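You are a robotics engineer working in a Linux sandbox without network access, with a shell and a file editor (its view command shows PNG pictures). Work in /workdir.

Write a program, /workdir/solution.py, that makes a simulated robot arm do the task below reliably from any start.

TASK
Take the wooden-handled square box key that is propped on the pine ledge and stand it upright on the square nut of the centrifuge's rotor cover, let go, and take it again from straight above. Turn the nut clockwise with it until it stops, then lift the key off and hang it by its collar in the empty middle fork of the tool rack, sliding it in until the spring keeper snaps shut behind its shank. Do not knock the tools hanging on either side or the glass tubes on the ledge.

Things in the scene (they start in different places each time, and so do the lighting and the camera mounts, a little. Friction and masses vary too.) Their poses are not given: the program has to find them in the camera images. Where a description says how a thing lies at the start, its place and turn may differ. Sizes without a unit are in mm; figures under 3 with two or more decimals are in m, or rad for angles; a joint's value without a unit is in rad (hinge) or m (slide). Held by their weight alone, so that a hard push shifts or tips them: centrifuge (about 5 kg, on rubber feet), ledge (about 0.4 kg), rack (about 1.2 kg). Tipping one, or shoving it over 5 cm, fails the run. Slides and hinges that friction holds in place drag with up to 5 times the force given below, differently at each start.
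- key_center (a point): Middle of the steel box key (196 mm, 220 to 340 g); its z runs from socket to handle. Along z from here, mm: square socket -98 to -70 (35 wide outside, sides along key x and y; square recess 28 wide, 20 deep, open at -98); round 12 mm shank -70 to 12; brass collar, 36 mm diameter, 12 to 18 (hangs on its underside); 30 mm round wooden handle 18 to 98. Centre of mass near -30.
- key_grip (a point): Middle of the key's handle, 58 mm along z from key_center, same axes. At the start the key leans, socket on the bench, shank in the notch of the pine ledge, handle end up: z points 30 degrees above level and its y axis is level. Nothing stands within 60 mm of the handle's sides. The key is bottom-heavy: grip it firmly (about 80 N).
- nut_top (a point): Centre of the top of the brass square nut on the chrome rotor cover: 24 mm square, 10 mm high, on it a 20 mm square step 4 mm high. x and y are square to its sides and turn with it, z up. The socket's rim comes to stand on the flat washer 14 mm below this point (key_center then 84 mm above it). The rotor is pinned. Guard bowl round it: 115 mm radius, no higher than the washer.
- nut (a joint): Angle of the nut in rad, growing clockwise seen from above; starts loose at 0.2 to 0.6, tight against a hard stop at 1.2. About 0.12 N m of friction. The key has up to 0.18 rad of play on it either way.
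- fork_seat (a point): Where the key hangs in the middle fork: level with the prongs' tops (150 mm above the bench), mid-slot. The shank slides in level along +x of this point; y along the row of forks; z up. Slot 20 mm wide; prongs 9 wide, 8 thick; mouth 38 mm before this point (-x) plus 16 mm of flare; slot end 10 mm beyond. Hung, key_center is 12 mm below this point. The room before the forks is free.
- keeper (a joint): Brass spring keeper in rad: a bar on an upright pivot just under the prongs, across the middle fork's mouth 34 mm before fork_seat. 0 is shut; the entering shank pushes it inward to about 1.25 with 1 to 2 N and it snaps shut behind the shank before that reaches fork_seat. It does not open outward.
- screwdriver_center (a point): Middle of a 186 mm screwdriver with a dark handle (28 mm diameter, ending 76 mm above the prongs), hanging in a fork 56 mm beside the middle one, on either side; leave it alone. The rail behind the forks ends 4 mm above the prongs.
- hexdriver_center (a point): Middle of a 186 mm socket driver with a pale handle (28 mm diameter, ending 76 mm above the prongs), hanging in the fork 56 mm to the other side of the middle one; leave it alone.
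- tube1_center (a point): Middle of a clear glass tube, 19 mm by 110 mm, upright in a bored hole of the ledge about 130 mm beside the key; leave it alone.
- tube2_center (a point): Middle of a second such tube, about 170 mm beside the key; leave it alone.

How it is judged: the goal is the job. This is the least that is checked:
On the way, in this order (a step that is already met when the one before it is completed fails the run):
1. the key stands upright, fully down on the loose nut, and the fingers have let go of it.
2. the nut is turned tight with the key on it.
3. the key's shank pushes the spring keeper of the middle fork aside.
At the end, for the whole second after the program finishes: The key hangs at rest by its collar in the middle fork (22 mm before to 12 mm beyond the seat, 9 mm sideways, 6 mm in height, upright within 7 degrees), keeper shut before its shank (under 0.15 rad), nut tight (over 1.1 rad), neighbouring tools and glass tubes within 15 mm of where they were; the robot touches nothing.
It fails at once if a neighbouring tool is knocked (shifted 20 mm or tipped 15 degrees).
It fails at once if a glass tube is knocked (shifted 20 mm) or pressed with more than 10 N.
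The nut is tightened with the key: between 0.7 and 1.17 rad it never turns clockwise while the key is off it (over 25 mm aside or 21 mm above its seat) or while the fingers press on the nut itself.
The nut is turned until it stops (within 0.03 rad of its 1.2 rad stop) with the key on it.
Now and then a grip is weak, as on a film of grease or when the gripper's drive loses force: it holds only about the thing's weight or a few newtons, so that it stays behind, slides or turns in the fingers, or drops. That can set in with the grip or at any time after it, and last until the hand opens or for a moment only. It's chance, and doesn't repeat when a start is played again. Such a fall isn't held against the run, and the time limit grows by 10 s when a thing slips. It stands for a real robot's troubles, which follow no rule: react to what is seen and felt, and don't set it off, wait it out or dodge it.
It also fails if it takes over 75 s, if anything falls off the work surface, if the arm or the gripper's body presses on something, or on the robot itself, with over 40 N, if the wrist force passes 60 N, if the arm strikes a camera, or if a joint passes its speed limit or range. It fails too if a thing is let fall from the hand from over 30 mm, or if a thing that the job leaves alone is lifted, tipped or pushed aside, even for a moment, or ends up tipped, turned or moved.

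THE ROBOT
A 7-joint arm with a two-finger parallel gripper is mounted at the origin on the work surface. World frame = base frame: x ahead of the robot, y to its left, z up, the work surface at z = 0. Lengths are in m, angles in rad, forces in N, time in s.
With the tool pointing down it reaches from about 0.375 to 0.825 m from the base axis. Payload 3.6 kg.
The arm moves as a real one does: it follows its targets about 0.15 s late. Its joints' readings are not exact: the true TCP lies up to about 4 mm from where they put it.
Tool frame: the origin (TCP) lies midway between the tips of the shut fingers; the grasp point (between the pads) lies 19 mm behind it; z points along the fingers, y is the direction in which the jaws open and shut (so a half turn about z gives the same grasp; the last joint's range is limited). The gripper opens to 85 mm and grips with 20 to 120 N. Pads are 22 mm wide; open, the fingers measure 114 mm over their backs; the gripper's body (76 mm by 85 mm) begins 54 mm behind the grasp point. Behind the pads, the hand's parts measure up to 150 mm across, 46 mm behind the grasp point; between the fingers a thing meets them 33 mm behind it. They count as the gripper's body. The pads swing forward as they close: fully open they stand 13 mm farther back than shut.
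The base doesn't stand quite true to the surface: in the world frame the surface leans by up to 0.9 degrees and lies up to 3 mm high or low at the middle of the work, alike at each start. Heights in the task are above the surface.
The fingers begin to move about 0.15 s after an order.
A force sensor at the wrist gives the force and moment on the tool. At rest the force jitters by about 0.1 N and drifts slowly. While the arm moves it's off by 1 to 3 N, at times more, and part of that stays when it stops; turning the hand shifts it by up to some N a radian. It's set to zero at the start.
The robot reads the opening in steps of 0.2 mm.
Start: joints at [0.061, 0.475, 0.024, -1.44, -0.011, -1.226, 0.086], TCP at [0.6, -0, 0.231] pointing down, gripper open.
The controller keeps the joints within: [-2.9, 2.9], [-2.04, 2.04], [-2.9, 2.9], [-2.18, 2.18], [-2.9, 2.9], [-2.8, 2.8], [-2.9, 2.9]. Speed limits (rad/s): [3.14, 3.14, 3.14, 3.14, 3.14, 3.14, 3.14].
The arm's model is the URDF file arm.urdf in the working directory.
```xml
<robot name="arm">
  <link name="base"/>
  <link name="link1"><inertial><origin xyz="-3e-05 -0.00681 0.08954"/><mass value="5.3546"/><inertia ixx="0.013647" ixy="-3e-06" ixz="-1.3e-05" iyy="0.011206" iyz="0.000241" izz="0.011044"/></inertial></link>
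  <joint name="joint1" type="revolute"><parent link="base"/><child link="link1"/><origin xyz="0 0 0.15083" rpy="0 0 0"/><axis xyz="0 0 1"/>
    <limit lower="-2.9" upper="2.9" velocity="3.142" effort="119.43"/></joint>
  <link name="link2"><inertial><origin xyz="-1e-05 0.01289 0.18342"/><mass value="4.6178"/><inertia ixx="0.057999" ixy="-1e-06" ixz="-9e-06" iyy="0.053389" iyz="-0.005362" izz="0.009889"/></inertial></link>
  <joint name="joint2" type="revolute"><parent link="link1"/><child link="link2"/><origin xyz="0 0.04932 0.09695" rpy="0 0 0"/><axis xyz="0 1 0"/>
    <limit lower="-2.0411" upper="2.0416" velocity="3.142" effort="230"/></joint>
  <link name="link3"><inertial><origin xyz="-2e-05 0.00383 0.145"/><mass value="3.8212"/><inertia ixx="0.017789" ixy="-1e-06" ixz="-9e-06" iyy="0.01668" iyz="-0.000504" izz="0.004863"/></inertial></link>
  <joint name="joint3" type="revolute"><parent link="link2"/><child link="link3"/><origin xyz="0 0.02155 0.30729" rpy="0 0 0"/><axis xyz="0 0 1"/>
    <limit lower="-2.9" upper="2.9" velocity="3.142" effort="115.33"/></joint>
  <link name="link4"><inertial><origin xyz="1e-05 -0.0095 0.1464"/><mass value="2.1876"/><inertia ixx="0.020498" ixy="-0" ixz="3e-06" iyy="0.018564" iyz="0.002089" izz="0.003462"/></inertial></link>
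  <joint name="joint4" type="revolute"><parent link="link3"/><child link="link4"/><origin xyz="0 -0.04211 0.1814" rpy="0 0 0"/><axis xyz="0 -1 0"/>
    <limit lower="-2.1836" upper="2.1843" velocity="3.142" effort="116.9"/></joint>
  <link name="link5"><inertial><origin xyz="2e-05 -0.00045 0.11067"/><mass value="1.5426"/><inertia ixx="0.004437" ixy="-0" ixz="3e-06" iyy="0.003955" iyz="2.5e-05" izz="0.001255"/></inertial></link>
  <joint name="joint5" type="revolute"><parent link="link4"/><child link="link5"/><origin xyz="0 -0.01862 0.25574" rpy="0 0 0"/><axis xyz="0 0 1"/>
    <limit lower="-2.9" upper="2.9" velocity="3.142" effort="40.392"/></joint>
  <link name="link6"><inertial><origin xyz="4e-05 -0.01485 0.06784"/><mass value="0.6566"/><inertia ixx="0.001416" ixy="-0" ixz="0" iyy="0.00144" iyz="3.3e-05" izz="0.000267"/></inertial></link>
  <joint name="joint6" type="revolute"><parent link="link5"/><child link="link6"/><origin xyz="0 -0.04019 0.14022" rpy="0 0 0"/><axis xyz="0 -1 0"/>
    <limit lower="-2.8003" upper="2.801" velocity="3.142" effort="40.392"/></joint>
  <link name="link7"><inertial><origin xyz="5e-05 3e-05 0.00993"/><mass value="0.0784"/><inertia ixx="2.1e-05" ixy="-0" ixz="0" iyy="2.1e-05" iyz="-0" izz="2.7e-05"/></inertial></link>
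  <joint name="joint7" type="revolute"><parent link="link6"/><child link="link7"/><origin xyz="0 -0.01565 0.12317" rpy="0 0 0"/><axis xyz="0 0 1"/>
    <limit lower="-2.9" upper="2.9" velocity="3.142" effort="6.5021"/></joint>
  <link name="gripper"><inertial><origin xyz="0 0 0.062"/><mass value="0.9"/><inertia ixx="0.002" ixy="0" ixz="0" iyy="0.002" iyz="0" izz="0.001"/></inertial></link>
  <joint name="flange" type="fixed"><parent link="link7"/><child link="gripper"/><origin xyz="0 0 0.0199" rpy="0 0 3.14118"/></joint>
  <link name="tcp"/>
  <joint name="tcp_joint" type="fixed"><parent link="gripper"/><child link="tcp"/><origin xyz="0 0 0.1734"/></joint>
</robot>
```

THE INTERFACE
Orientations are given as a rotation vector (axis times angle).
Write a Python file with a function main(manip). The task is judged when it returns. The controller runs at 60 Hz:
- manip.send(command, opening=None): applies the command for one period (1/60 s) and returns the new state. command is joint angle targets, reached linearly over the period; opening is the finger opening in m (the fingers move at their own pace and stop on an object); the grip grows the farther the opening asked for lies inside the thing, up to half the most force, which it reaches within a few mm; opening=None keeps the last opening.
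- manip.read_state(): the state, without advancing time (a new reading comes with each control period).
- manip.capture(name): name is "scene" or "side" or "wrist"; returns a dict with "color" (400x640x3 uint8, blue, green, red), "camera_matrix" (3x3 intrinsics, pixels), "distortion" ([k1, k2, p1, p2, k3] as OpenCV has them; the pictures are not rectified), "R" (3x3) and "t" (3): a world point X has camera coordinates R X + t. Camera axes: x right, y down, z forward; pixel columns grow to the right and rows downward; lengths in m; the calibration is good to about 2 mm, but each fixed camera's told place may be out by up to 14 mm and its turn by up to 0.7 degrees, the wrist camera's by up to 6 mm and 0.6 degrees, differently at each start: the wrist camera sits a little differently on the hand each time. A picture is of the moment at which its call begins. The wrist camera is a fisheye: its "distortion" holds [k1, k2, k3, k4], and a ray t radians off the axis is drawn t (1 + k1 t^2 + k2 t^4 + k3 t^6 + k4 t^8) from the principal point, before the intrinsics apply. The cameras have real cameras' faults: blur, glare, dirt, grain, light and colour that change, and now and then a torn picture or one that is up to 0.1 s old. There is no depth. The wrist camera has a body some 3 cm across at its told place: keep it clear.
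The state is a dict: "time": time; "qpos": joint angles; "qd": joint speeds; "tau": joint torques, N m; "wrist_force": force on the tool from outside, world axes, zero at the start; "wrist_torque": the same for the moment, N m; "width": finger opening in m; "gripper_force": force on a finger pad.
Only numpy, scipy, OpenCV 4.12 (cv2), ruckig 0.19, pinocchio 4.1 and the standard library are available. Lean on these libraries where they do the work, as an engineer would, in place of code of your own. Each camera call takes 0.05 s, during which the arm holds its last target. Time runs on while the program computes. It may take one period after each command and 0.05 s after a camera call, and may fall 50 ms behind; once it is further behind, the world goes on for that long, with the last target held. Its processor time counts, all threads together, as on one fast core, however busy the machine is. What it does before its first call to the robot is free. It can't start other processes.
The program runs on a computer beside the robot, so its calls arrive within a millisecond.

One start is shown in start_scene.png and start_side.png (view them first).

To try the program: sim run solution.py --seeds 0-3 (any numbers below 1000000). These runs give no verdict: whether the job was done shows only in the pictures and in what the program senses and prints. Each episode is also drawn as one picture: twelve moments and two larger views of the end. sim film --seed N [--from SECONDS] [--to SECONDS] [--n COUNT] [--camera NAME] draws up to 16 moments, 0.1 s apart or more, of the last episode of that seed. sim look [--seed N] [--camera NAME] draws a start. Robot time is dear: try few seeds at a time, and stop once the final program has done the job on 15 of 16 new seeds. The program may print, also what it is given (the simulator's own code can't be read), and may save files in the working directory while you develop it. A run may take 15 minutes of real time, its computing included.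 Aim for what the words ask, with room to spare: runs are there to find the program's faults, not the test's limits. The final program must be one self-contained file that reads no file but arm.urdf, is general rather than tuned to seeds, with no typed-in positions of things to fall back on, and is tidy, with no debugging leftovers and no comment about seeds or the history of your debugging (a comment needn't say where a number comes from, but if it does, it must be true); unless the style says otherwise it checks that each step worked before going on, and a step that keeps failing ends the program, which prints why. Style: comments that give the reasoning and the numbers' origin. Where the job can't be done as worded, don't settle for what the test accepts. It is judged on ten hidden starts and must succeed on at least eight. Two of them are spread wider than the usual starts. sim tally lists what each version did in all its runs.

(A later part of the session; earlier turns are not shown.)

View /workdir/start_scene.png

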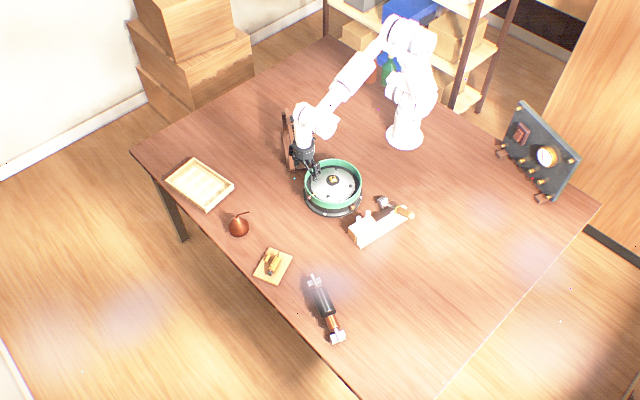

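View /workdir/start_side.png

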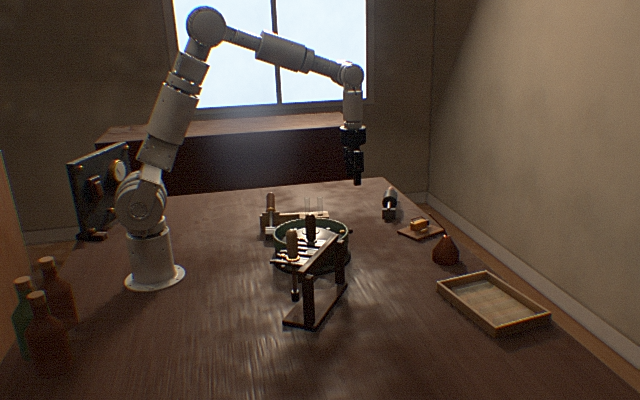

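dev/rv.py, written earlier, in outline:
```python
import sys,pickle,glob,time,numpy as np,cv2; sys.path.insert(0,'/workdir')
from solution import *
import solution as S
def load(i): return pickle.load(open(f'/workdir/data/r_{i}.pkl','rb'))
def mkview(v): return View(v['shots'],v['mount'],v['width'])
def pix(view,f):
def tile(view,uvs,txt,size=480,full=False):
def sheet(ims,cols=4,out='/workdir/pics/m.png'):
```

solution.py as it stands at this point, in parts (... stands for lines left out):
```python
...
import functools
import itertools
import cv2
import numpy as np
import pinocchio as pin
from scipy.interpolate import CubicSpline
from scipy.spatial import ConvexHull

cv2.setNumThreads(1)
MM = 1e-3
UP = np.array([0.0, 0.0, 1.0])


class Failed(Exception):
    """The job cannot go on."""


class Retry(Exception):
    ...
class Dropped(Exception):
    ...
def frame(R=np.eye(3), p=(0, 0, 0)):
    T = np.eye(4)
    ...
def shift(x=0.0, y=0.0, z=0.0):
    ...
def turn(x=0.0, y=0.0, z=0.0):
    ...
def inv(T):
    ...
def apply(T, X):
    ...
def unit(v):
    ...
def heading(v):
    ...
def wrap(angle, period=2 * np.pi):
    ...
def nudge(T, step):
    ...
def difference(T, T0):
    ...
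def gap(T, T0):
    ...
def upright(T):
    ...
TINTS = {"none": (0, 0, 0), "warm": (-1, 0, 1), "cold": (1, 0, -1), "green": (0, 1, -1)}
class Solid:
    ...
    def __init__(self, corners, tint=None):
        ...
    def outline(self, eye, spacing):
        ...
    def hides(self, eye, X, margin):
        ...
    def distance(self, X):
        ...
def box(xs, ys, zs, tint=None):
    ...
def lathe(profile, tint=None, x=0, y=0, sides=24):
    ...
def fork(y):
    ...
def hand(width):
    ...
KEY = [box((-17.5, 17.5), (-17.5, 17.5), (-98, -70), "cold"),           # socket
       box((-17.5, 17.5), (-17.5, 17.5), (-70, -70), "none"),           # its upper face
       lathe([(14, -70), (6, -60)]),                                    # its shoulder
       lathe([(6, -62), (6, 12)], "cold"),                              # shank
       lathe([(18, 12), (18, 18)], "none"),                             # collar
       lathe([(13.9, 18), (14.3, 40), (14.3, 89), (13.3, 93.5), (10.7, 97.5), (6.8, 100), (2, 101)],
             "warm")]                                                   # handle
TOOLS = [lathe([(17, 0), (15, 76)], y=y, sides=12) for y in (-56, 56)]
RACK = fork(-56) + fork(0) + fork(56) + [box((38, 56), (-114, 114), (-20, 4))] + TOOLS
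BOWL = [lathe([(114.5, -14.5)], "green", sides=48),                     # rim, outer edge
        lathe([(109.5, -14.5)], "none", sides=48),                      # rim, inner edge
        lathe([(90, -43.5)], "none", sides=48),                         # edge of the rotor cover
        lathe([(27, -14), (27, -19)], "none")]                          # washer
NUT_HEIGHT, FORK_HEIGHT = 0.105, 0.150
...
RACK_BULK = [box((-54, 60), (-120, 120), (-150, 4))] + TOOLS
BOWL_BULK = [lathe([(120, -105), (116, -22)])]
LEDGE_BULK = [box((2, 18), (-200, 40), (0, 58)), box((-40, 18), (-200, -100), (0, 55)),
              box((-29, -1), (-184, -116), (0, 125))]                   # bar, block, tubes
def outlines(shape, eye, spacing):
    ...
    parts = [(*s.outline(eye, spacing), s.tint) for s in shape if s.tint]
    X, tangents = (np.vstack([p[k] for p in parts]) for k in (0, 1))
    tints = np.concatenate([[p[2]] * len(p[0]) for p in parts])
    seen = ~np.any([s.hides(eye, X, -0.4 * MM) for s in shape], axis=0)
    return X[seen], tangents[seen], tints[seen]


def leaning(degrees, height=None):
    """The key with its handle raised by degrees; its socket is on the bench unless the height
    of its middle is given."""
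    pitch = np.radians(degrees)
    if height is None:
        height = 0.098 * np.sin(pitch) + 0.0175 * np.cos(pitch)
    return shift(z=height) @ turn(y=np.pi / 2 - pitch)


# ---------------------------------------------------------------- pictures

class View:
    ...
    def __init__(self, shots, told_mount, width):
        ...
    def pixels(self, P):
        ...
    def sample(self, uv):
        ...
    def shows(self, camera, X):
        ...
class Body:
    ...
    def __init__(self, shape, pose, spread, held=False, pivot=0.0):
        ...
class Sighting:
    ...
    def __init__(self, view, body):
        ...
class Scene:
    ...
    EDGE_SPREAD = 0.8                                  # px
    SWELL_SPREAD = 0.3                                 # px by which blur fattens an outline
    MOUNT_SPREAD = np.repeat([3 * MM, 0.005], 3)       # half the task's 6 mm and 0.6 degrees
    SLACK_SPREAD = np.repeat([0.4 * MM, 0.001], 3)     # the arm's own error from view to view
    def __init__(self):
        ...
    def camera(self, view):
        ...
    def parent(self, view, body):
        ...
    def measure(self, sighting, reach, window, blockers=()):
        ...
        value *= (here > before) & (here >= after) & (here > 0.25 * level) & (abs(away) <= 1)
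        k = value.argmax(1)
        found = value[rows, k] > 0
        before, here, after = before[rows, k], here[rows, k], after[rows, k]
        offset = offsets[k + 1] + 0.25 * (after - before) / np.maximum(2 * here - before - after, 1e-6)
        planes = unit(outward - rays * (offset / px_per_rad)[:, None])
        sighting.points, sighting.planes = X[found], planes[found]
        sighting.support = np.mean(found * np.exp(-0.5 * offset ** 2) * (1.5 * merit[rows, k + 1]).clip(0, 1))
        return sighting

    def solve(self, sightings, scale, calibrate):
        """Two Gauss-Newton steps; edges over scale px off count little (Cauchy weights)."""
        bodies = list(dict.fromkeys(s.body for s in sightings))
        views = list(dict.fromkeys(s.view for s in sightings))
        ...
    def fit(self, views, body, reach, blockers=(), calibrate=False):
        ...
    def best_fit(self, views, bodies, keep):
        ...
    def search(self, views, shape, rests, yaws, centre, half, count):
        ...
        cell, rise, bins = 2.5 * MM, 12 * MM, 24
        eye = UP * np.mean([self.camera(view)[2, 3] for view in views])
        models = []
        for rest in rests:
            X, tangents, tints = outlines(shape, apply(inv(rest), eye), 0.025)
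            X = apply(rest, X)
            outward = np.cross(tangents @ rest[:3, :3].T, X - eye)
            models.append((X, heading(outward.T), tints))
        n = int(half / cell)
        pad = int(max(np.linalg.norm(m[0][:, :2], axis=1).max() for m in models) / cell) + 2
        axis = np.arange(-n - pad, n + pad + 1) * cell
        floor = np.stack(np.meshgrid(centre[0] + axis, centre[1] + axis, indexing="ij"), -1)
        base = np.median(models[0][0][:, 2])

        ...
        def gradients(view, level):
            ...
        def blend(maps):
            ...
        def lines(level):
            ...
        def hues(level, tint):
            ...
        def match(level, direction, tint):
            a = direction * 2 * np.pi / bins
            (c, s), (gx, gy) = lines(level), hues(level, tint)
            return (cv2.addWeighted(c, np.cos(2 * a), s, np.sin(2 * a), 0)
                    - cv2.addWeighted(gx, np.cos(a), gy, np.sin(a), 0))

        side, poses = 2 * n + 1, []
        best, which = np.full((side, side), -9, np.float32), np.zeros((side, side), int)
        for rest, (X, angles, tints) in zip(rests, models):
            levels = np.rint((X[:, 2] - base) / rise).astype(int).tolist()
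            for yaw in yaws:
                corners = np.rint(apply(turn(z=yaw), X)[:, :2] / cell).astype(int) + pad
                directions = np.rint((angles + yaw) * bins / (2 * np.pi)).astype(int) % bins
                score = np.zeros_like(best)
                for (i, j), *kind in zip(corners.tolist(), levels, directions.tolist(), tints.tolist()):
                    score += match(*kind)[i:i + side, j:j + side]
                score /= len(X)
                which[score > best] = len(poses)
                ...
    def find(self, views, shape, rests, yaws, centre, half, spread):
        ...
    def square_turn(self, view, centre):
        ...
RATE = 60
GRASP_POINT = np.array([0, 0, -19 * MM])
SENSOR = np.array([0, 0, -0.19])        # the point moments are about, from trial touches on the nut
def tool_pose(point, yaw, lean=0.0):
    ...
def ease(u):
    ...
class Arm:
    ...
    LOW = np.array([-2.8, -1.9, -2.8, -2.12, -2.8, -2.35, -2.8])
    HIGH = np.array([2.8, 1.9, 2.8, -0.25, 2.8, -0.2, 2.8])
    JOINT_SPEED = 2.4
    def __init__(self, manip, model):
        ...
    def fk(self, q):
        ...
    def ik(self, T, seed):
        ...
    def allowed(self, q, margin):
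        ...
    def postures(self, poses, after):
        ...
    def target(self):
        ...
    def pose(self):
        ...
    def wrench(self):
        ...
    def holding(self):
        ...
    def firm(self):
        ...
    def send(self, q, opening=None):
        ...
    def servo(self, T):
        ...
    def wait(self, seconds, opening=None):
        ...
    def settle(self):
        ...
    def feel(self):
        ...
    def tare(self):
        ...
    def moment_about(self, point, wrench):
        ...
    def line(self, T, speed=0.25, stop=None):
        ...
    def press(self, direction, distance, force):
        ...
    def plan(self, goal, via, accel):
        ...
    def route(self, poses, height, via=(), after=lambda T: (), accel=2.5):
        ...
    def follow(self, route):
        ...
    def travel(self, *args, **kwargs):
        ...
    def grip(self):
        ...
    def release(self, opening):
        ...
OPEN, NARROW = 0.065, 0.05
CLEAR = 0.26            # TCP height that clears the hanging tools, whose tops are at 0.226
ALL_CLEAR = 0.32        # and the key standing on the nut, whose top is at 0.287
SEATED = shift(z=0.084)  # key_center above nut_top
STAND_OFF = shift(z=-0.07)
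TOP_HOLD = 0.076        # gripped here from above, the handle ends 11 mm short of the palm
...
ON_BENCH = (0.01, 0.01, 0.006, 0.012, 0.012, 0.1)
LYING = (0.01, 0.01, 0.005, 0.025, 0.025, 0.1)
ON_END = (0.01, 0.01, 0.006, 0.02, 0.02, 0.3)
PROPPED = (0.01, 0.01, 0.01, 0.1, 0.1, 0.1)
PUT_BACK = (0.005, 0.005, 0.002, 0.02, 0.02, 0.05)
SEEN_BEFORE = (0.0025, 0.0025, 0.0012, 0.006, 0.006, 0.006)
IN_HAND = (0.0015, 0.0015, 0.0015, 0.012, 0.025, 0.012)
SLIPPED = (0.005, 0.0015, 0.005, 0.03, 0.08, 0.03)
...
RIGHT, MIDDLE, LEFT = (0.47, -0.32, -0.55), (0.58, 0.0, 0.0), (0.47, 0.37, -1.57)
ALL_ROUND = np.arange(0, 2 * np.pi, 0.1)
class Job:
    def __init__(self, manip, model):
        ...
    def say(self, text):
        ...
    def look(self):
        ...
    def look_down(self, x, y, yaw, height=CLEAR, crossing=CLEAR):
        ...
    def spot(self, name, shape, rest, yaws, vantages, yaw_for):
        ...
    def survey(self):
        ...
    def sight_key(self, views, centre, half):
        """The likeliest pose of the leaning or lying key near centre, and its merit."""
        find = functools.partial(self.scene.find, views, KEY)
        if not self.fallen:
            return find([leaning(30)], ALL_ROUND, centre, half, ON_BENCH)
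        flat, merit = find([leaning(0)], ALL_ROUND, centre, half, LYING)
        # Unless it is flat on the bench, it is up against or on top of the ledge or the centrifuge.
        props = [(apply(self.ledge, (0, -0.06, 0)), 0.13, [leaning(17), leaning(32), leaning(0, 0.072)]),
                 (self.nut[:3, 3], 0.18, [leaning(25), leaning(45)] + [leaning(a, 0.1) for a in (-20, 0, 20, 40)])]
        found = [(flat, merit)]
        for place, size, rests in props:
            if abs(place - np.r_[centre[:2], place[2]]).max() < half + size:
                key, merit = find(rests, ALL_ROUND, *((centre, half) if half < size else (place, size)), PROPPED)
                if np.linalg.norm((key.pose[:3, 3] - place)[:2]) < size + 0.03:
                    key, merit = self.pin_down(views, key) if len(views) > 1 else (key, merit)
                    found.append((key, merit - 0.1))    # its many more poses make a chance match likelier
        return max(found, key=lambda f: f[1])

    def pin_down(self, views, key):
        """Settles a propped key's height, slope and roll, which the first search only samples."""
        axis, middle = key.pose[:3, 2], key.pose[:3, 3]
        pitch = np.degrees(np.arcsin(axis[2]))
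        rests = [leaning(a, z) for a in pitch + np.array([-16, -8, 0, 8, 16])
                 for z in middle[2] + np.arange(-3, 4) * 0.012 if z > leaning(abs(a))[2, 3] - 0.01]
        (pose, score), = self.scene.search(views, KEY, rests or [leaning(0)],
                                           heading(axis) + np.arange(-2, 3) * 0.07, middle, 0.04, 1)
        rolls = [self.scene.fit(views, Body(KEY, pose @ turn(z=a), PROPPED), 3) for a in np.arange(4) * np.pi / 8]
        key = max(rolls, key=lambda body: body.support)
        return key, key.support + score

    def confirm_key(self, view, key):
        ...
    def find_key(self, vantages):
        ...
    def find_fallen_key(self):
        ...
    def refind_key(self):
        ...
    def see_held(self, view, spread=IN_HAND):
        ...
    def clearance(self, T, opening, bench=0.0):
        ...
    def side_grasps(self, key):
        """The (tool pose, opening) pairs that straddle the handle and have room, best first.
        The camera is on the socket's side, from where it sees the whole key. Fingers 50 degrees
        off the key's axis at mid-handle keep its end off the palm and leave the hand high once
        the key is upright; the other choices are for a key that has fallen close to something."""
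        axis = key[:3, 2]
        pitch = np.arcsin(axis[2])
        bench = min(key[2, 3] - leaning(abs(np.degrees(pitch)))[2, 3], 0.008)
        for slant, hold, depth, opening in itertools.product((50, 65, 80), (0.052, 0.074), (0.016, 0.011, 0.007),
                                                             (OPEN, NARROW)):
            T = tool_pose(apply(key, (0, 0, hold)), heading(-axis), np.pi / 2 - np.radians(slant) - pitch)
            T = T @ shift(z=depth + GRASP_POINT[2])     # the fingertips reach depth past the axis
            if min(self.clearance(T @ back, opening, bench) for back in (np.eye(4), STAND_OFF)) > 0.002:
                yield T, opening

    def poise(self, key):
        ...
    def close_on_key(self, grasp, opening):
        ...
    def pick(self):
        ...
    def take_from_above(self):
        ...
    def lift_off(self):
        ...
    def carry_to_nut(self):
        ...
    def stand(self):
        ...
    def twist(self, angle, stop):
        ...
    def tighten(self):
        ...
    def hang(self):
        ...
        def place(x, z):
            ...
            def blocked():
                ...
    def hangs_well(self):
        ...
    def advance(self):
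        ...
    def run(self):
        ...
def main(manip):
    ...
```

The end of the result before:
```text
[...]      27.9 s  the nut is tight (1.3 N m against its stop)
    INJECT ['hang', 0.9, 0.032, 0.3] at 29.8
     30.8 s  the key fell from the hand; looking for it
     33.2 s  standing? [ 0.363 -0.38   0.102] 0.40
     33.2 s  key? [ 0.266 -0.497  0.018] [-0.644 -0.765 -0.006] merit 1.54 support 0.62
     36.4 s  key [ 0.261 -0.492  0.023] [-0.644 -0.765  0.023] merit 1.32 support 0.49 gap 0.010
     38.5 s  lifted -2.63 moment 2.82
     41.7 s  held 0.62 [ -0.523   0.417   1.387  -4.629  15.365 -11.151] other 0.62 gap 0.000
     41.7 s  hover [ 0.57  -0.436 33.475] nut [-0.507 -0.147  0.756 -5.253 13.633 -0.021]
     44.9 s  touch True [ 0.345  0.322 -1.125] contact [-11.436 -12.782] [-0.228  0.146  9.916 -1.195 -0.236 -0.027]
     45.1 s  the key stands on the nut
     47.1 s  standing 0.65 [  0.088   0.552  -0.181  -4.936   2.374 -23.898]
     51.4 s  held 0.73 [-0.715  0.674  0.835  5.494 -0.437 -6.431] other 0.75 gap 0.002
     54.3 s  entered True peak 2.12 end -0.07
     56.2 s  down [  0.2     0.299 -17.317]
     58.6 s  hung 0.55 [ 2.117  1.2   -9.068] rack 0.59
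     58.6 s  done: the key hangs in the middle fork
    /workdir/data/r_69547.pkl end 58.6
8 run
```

```bash
cd /workdir; python3 - <<'E'
import sys; sys.path.insert(0,'dev')
from rv import *
for i,a,b in [(69353,21.3,22.4),(69353,24.5,26.7),(69547,21.3,22.4)]:
    print([(round(l['gripper_force']),round(l['wrist_torque'][2],2)) for l in load(i)['log'] if a<l['time']<b][::4])
ims=[]
for i,idx in [(69491,[8,9,11,12]),(69684,[7,8,9,10]),(69473,[10,11,12,14]),(69283,[8,9])]:
    ims+=tiles(i,idx,full=i!=69684)
sheet(ims)
E
```

View /workdir/pics/m.png

```text
[(0, np.float64(-0.0)), (0, np.float64(-0.0)), (59, np.float64(0.01)), (59, np.float64(0.0)), (59, np.float64(0.0)), (60, np.float64(0.03)), (18, np.float64(0.02)), (16, np.float64(0.01)), (16, np.float64(0.01)), (16, np.float64(0.01)), (16, np.float64(0.02)), (16, np.float64(0.01)), (16, np.float64(0.01)), (16, np.float64(0.02)), (16, np.float64(0.01)), (0, np.float64(-0.01)), (0, np.float64(-0.01))]
[(0, np.float64(-0.01)), (22, np.float64(-0.01)), (59, np.float64(0.01)), (59, np.float64(0.0)), (59, np.float64(0.0)), (59, np.float64(0.03)), (59, np.float64(0.04)), (59, np.float64(0.06)), (59, np.float64(0.05)), (59, np.float64(0.07)), (59, np.float64(0.15)), (59, np.float64(0.47)), (59, np.float64(0.6)), (59, np.float64(0.59)), (59, np.float64(0.6)), (59, np.float64(0.6)), (59, np.float64(0.6)), (59, np.float64(0.6)), (59, np.float64(0.6)), (59, np.float64(0.6)), (59, np.float64(0.59)), (60, np.float64(0.07)), (35, np.float64(0.05)), (26, np.float64(0.05)), (26, np.float64(0.05)), (26, np.float64(0.05)), (25, np.float64(0.04)), (25, np.float64(0.03)), (25, np.float64(0.01)), (25, np.float64(-0.0)), (25, np.float64(0.01)), (0, np.float64(-0.01)), (0, np.float64(0.0))]
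[(0, np.float64(-0.01)), (0, np.float64(-0.0)), (59, np.float64(0.01)), (59, np.float64(-0.01)), (59, np.float64(-0.0)), (60, np.float64(-0.0)), (43, np.float64(-0.01)), (35, np.float64(0.0)), (35, np.float64(0.02)), (35, np.float64(0.01)), (35, np.float64(0.01)), (35, np.float64(0.0)), (35, np.float64(0.01)), (35, np.float64(0.01)), (35, np.float64(0.01)), (0, np.float64(-0.01)), (0, np.float64(-0.01))]
```

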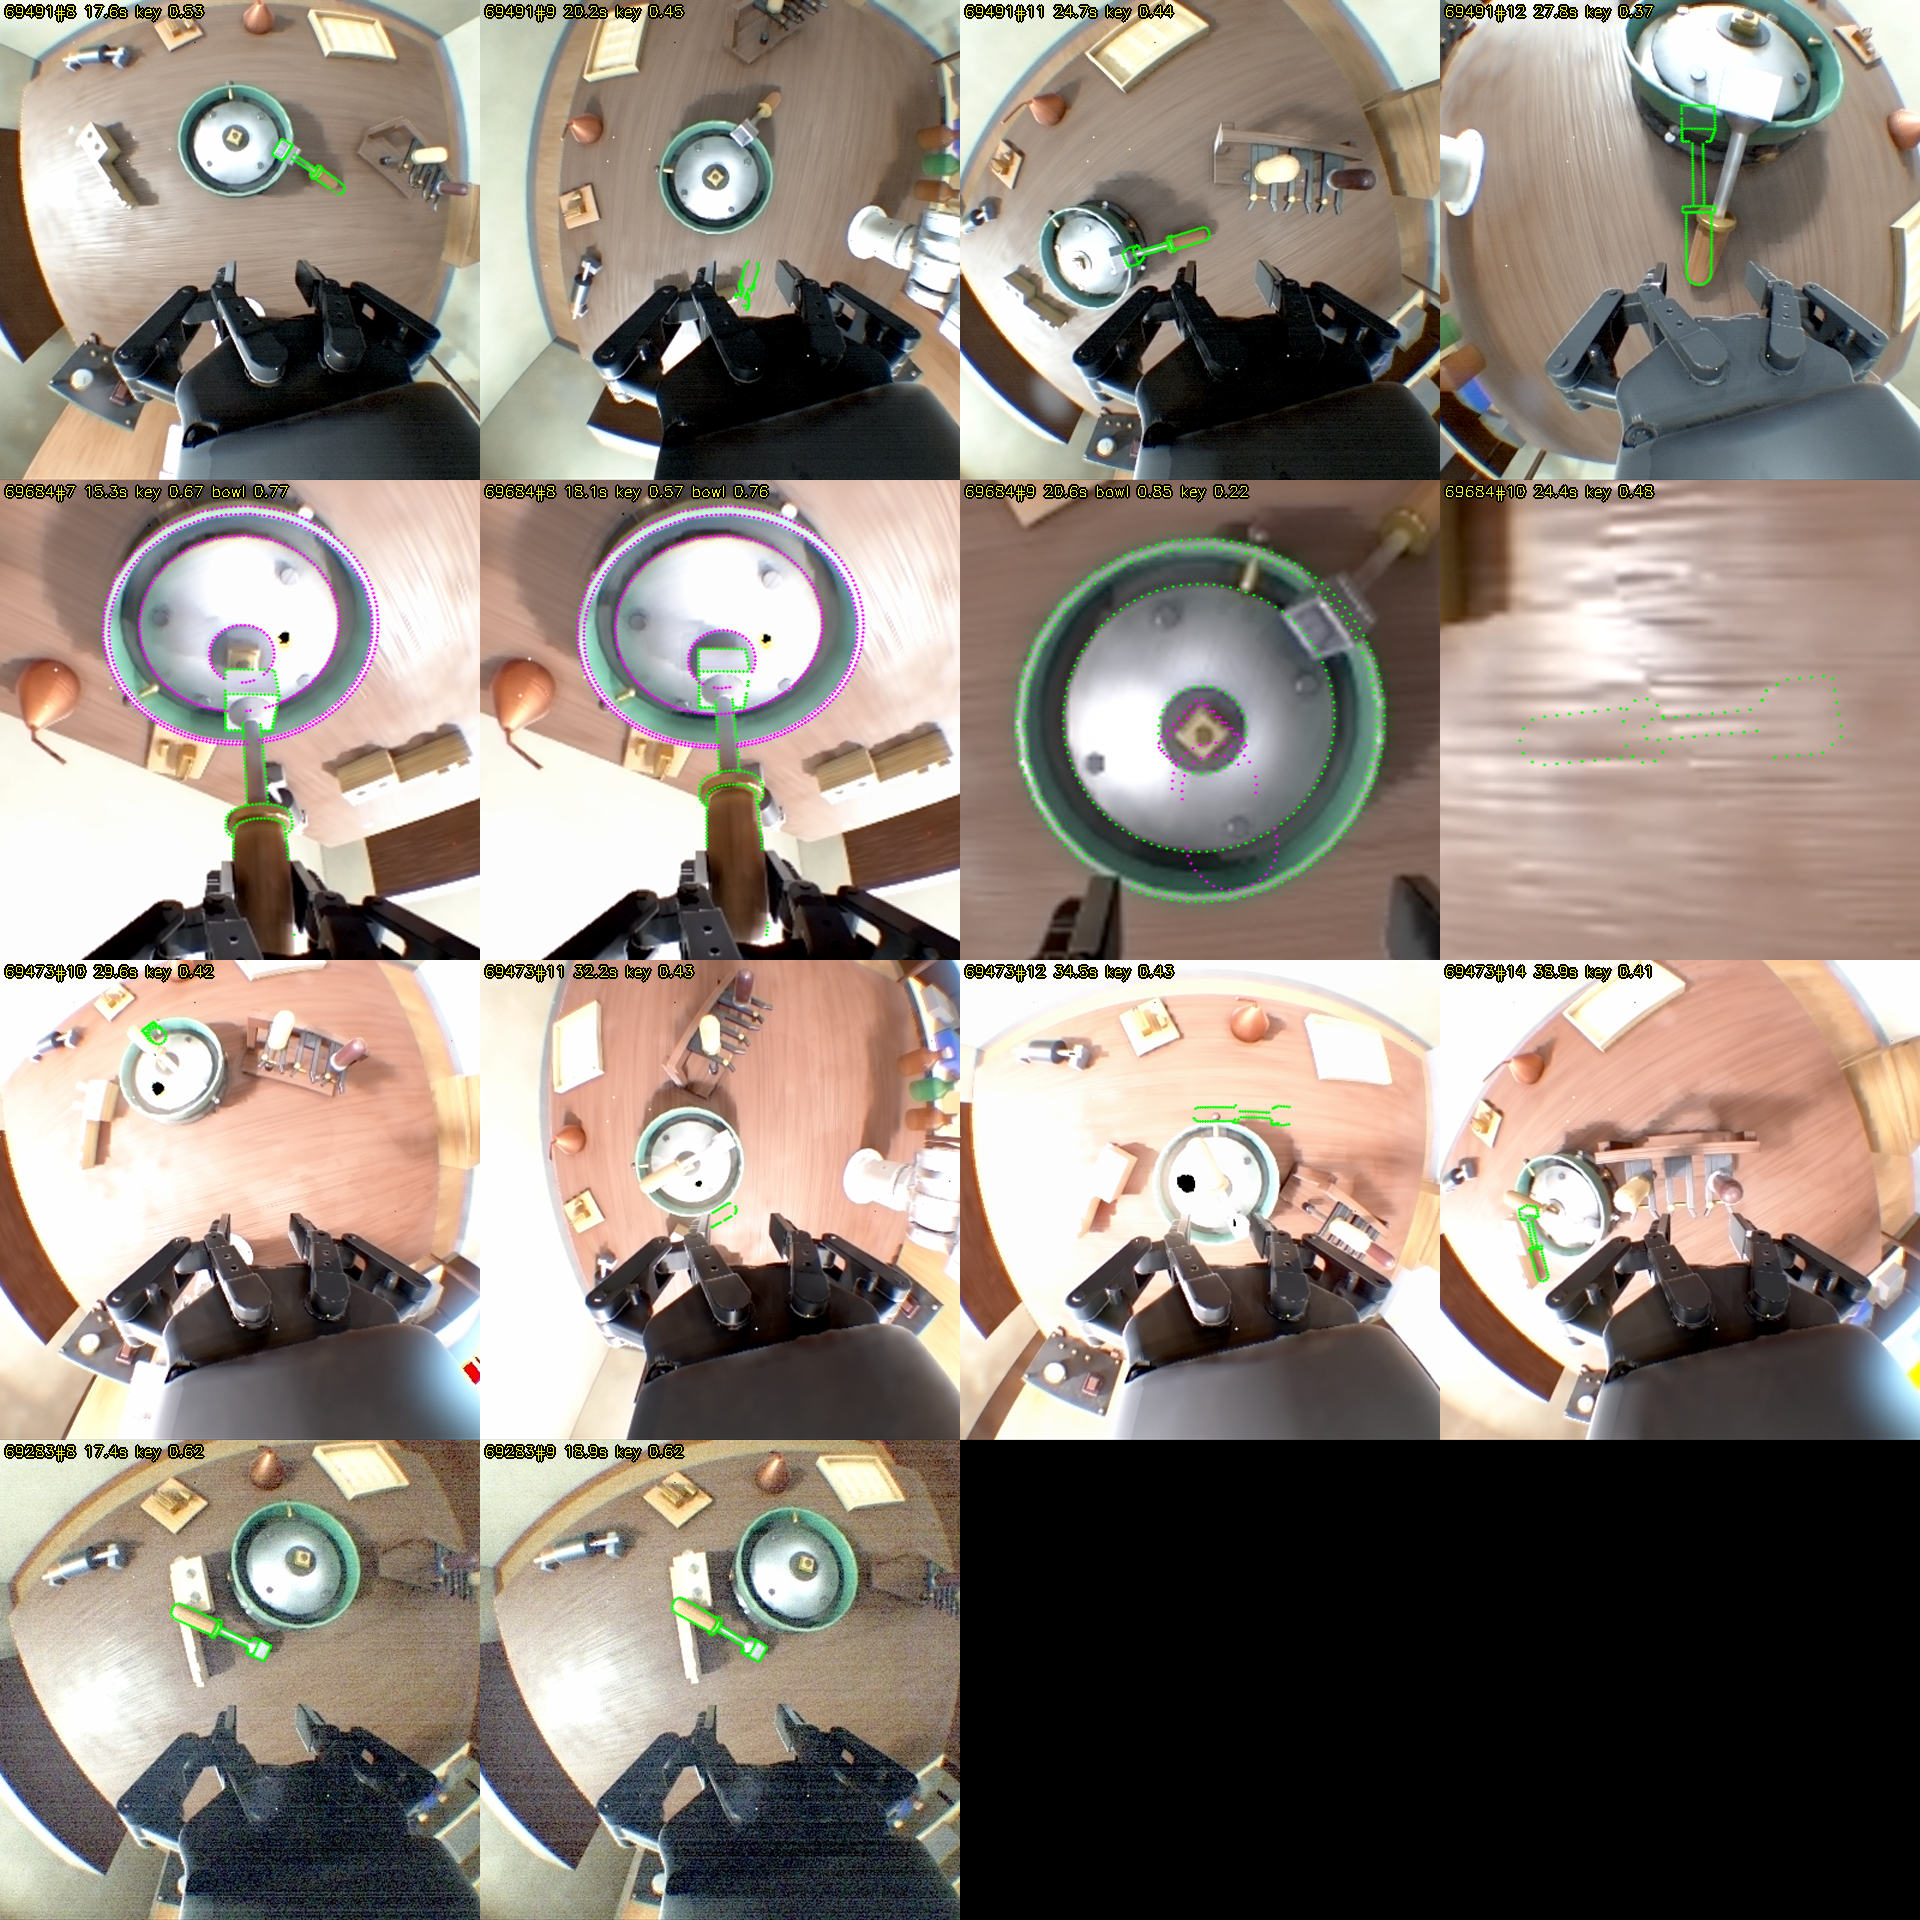

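```bash
cd /workdir; mkdir -p keep; cp data/r_*.pkl keep/; python3 - <<'E'
s=open('solution.py').read()
def rep(a,b):
    global s
    assert a in s,a
    s=s.replace(a,b)
def between(a,b,new):
    global s
    i=s.index(a); j=s.index(b,i); s=s[:i]+new+s[j:]
rep('''def leaning(degrees, height=None):
    """The key with its handle raised by degrees; its socket is on the bench unless the height
    of its middle is given."""
    pitch = np.radians(degrees)
    if height is None:
        height = 0.098 * np.sin(pitch) + 0.0175 * np.cos(pitch)
''','''def balance(angles):
    """Weights, summing to 1, that give an outline's rarer directions more say. Without them the
    bench's grain passes for the long sides of the key."""
    weights = 1 / np.sum(np.cos(angles[:, None] - angles) ** 2, axis=1) ** BAL
    return weights / weights.sum()


def leaning(degrees, height=None):
    """The key with its handle raised by degrees; its lower end is on the bench unless the height
    of its middle is given."""
    pitch = np.radians(degrees)
    if height is None:
        height = 0.098 * abs(np.sin(pitch)) + 0.0175 * np.cos(pitch)
''')
rep("UP = np.array","BAL = 1\nUP = np.array")
rep("        sighting.support = np.mean(found * np.exp(-0.5 * offset ** 2) * (1.5 * merit[rows, k + 1]).clip(0, 1))","""        quality = found * np.exp(-0.5 * offset ** 2) * (1.5 * merit[rows, k + 1]).clip(0, 1)
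        sighting.support = quality @ balance(heading(along.T))""")
rep("models.append((X, heading(outward.T), tints))","models.append((X, heading(outward.T), tints.tolist()))")
between("            levels = np.rint((X[:, 2] - base)","                which[score > best]",'''            levels, weights = np.rint((X[:, 2] - base) / rise).astype(int).tolist(), balance(angles).tolist()
            for yaw in yaws:
                corners = np.rint(apply(turn(z=yaw), X)[:, :2] / cell).astype(int) + pad
                directions = np.rint((angles + yaw) * bins / (2 * np.pi)).astype(int) % bins
                score = np.zeros_like(best)
                for (i, j), weight, *kind in zip(corners.tolist(), weights, levels, directions.tolist(), tints):
                    cv2.scaleAdd(match(*kind)[i:i + side, j:j + side], weight, score, score)
''')
rep("leaning(abs(a))","leaning(a)"); rep("leaning(abs(np.degrees(pitch)))","leaning(np.degrees(pitch))")
between("        props = [","        found = [(flat",'''        props = [(apply(self.ledge, (0, -0.06, 0)), 0.13, [leaning(a) for a in (-20, 17, 32)] + [leaning(0, 0.072)]),
                 (self.nut[:3, 3], 0.18, [leaning(a) for a in (-45, -28, 25, 45)]
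                  + [leaning(a, 0.1) for a in (-20, 0, 20, 40)])]
''')
open('solution.py','w').write(s)
E
cat > dev/t5.py <<'E'
from rv import *
import rv, pickle
from multiprocessing import Pool
exec(open('dev/t.py').read().split('def ev(')[0])
def job(i):
    d=pickle.load(open(f'keep/r_{i}.pkl','rb')); j=Job.__new__(Job); j.scene=Scene(); cal=[f for f in d['fits'] if f['cal']]
    j.scene.mount=cal[-1]['mount']; j.nut=cal[-1]['pose']; j.rack=cal[0]['pose']; j.fallen=True
    K=max([f for f in d['fits'] if f['name']=='key' and f['view']==6],key=lambda f:f['support'])['pose']; j.ledge=shift(*K[:2,3])@turn(z=heading(K[:3,2])); return j,d
def ev(b):
    S.BAL=b; out=[];tm=[];fm=[]
    for v,xy in cases:
        sc=Scene(); c=sc.search([v],KEY,[leaning(30)],ALL_ROUND,(.48,.33),.18,6); m=[(sc.fit([v],Body(KEY,T,ON_BENCH),3).support+q,np.linalg.norm(T[:2,3]-xy)<.03 and T[1,2]>.2) for T,q in c]
        tm.append(max([a for a,o in m if o],default=0)); fm.append(max(a for a,o in m if not o))
    out.append(f'BAL {b}\n true {np.round(tm,2)}\n false {np.round(fm,2)}')
    r=[]
    for v in racks:
        sc=Scene(); c=sc.search([v],RACK,[shift(z=.15)],np.arange(-2.1,1.6,.06),(.5,-.33),.22,2); r.append([sc.fit([v],Body(RACK,T,ON_BENCH),3).support+q for T,q in c])
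    out.append(f' rack {np.round(r,2).T}')
    for i,idx in [(69491,[8,9,10,11,14]),(69684,[10,11,12,13]),(69473,[10,11,12,14]),(69283,[8]),(69547,[11])]:
        j,d=job(i)
        for k in idx:
            v=mkview(d['views'][k]); t=time.time(); key,m=j.sight_key([v],v.told[:2,3],.25); out.append(f'{i} {k} {key.pose[:3,3].round(2)} {key.pose[:3,2].round(2)} {m:.2f} {time.time()-t:.1f}s')
    return '\n'.join(out)
np.set_printoptions(precision=2)
with Pool(3) as p: print('\n'.join(p.map(ev,[0,1,1.5])))
E
OMP_NUM_THREADS=1 python3 dev/t5.py
```

```text
Traceback (most recent call last):
  File "/workdir/dev/t5.py", line 4, in <module>
    exec(open('dev/t.py').read().split('def ev(')[0])
    ~~~~^^^^^^^^^^^^^^^^^^^^^^^^^^^^^^^^^^^^^^^^^^^^^
  File "<string>", line 4, in <module>
NameError: name 'rot' is not defined
```

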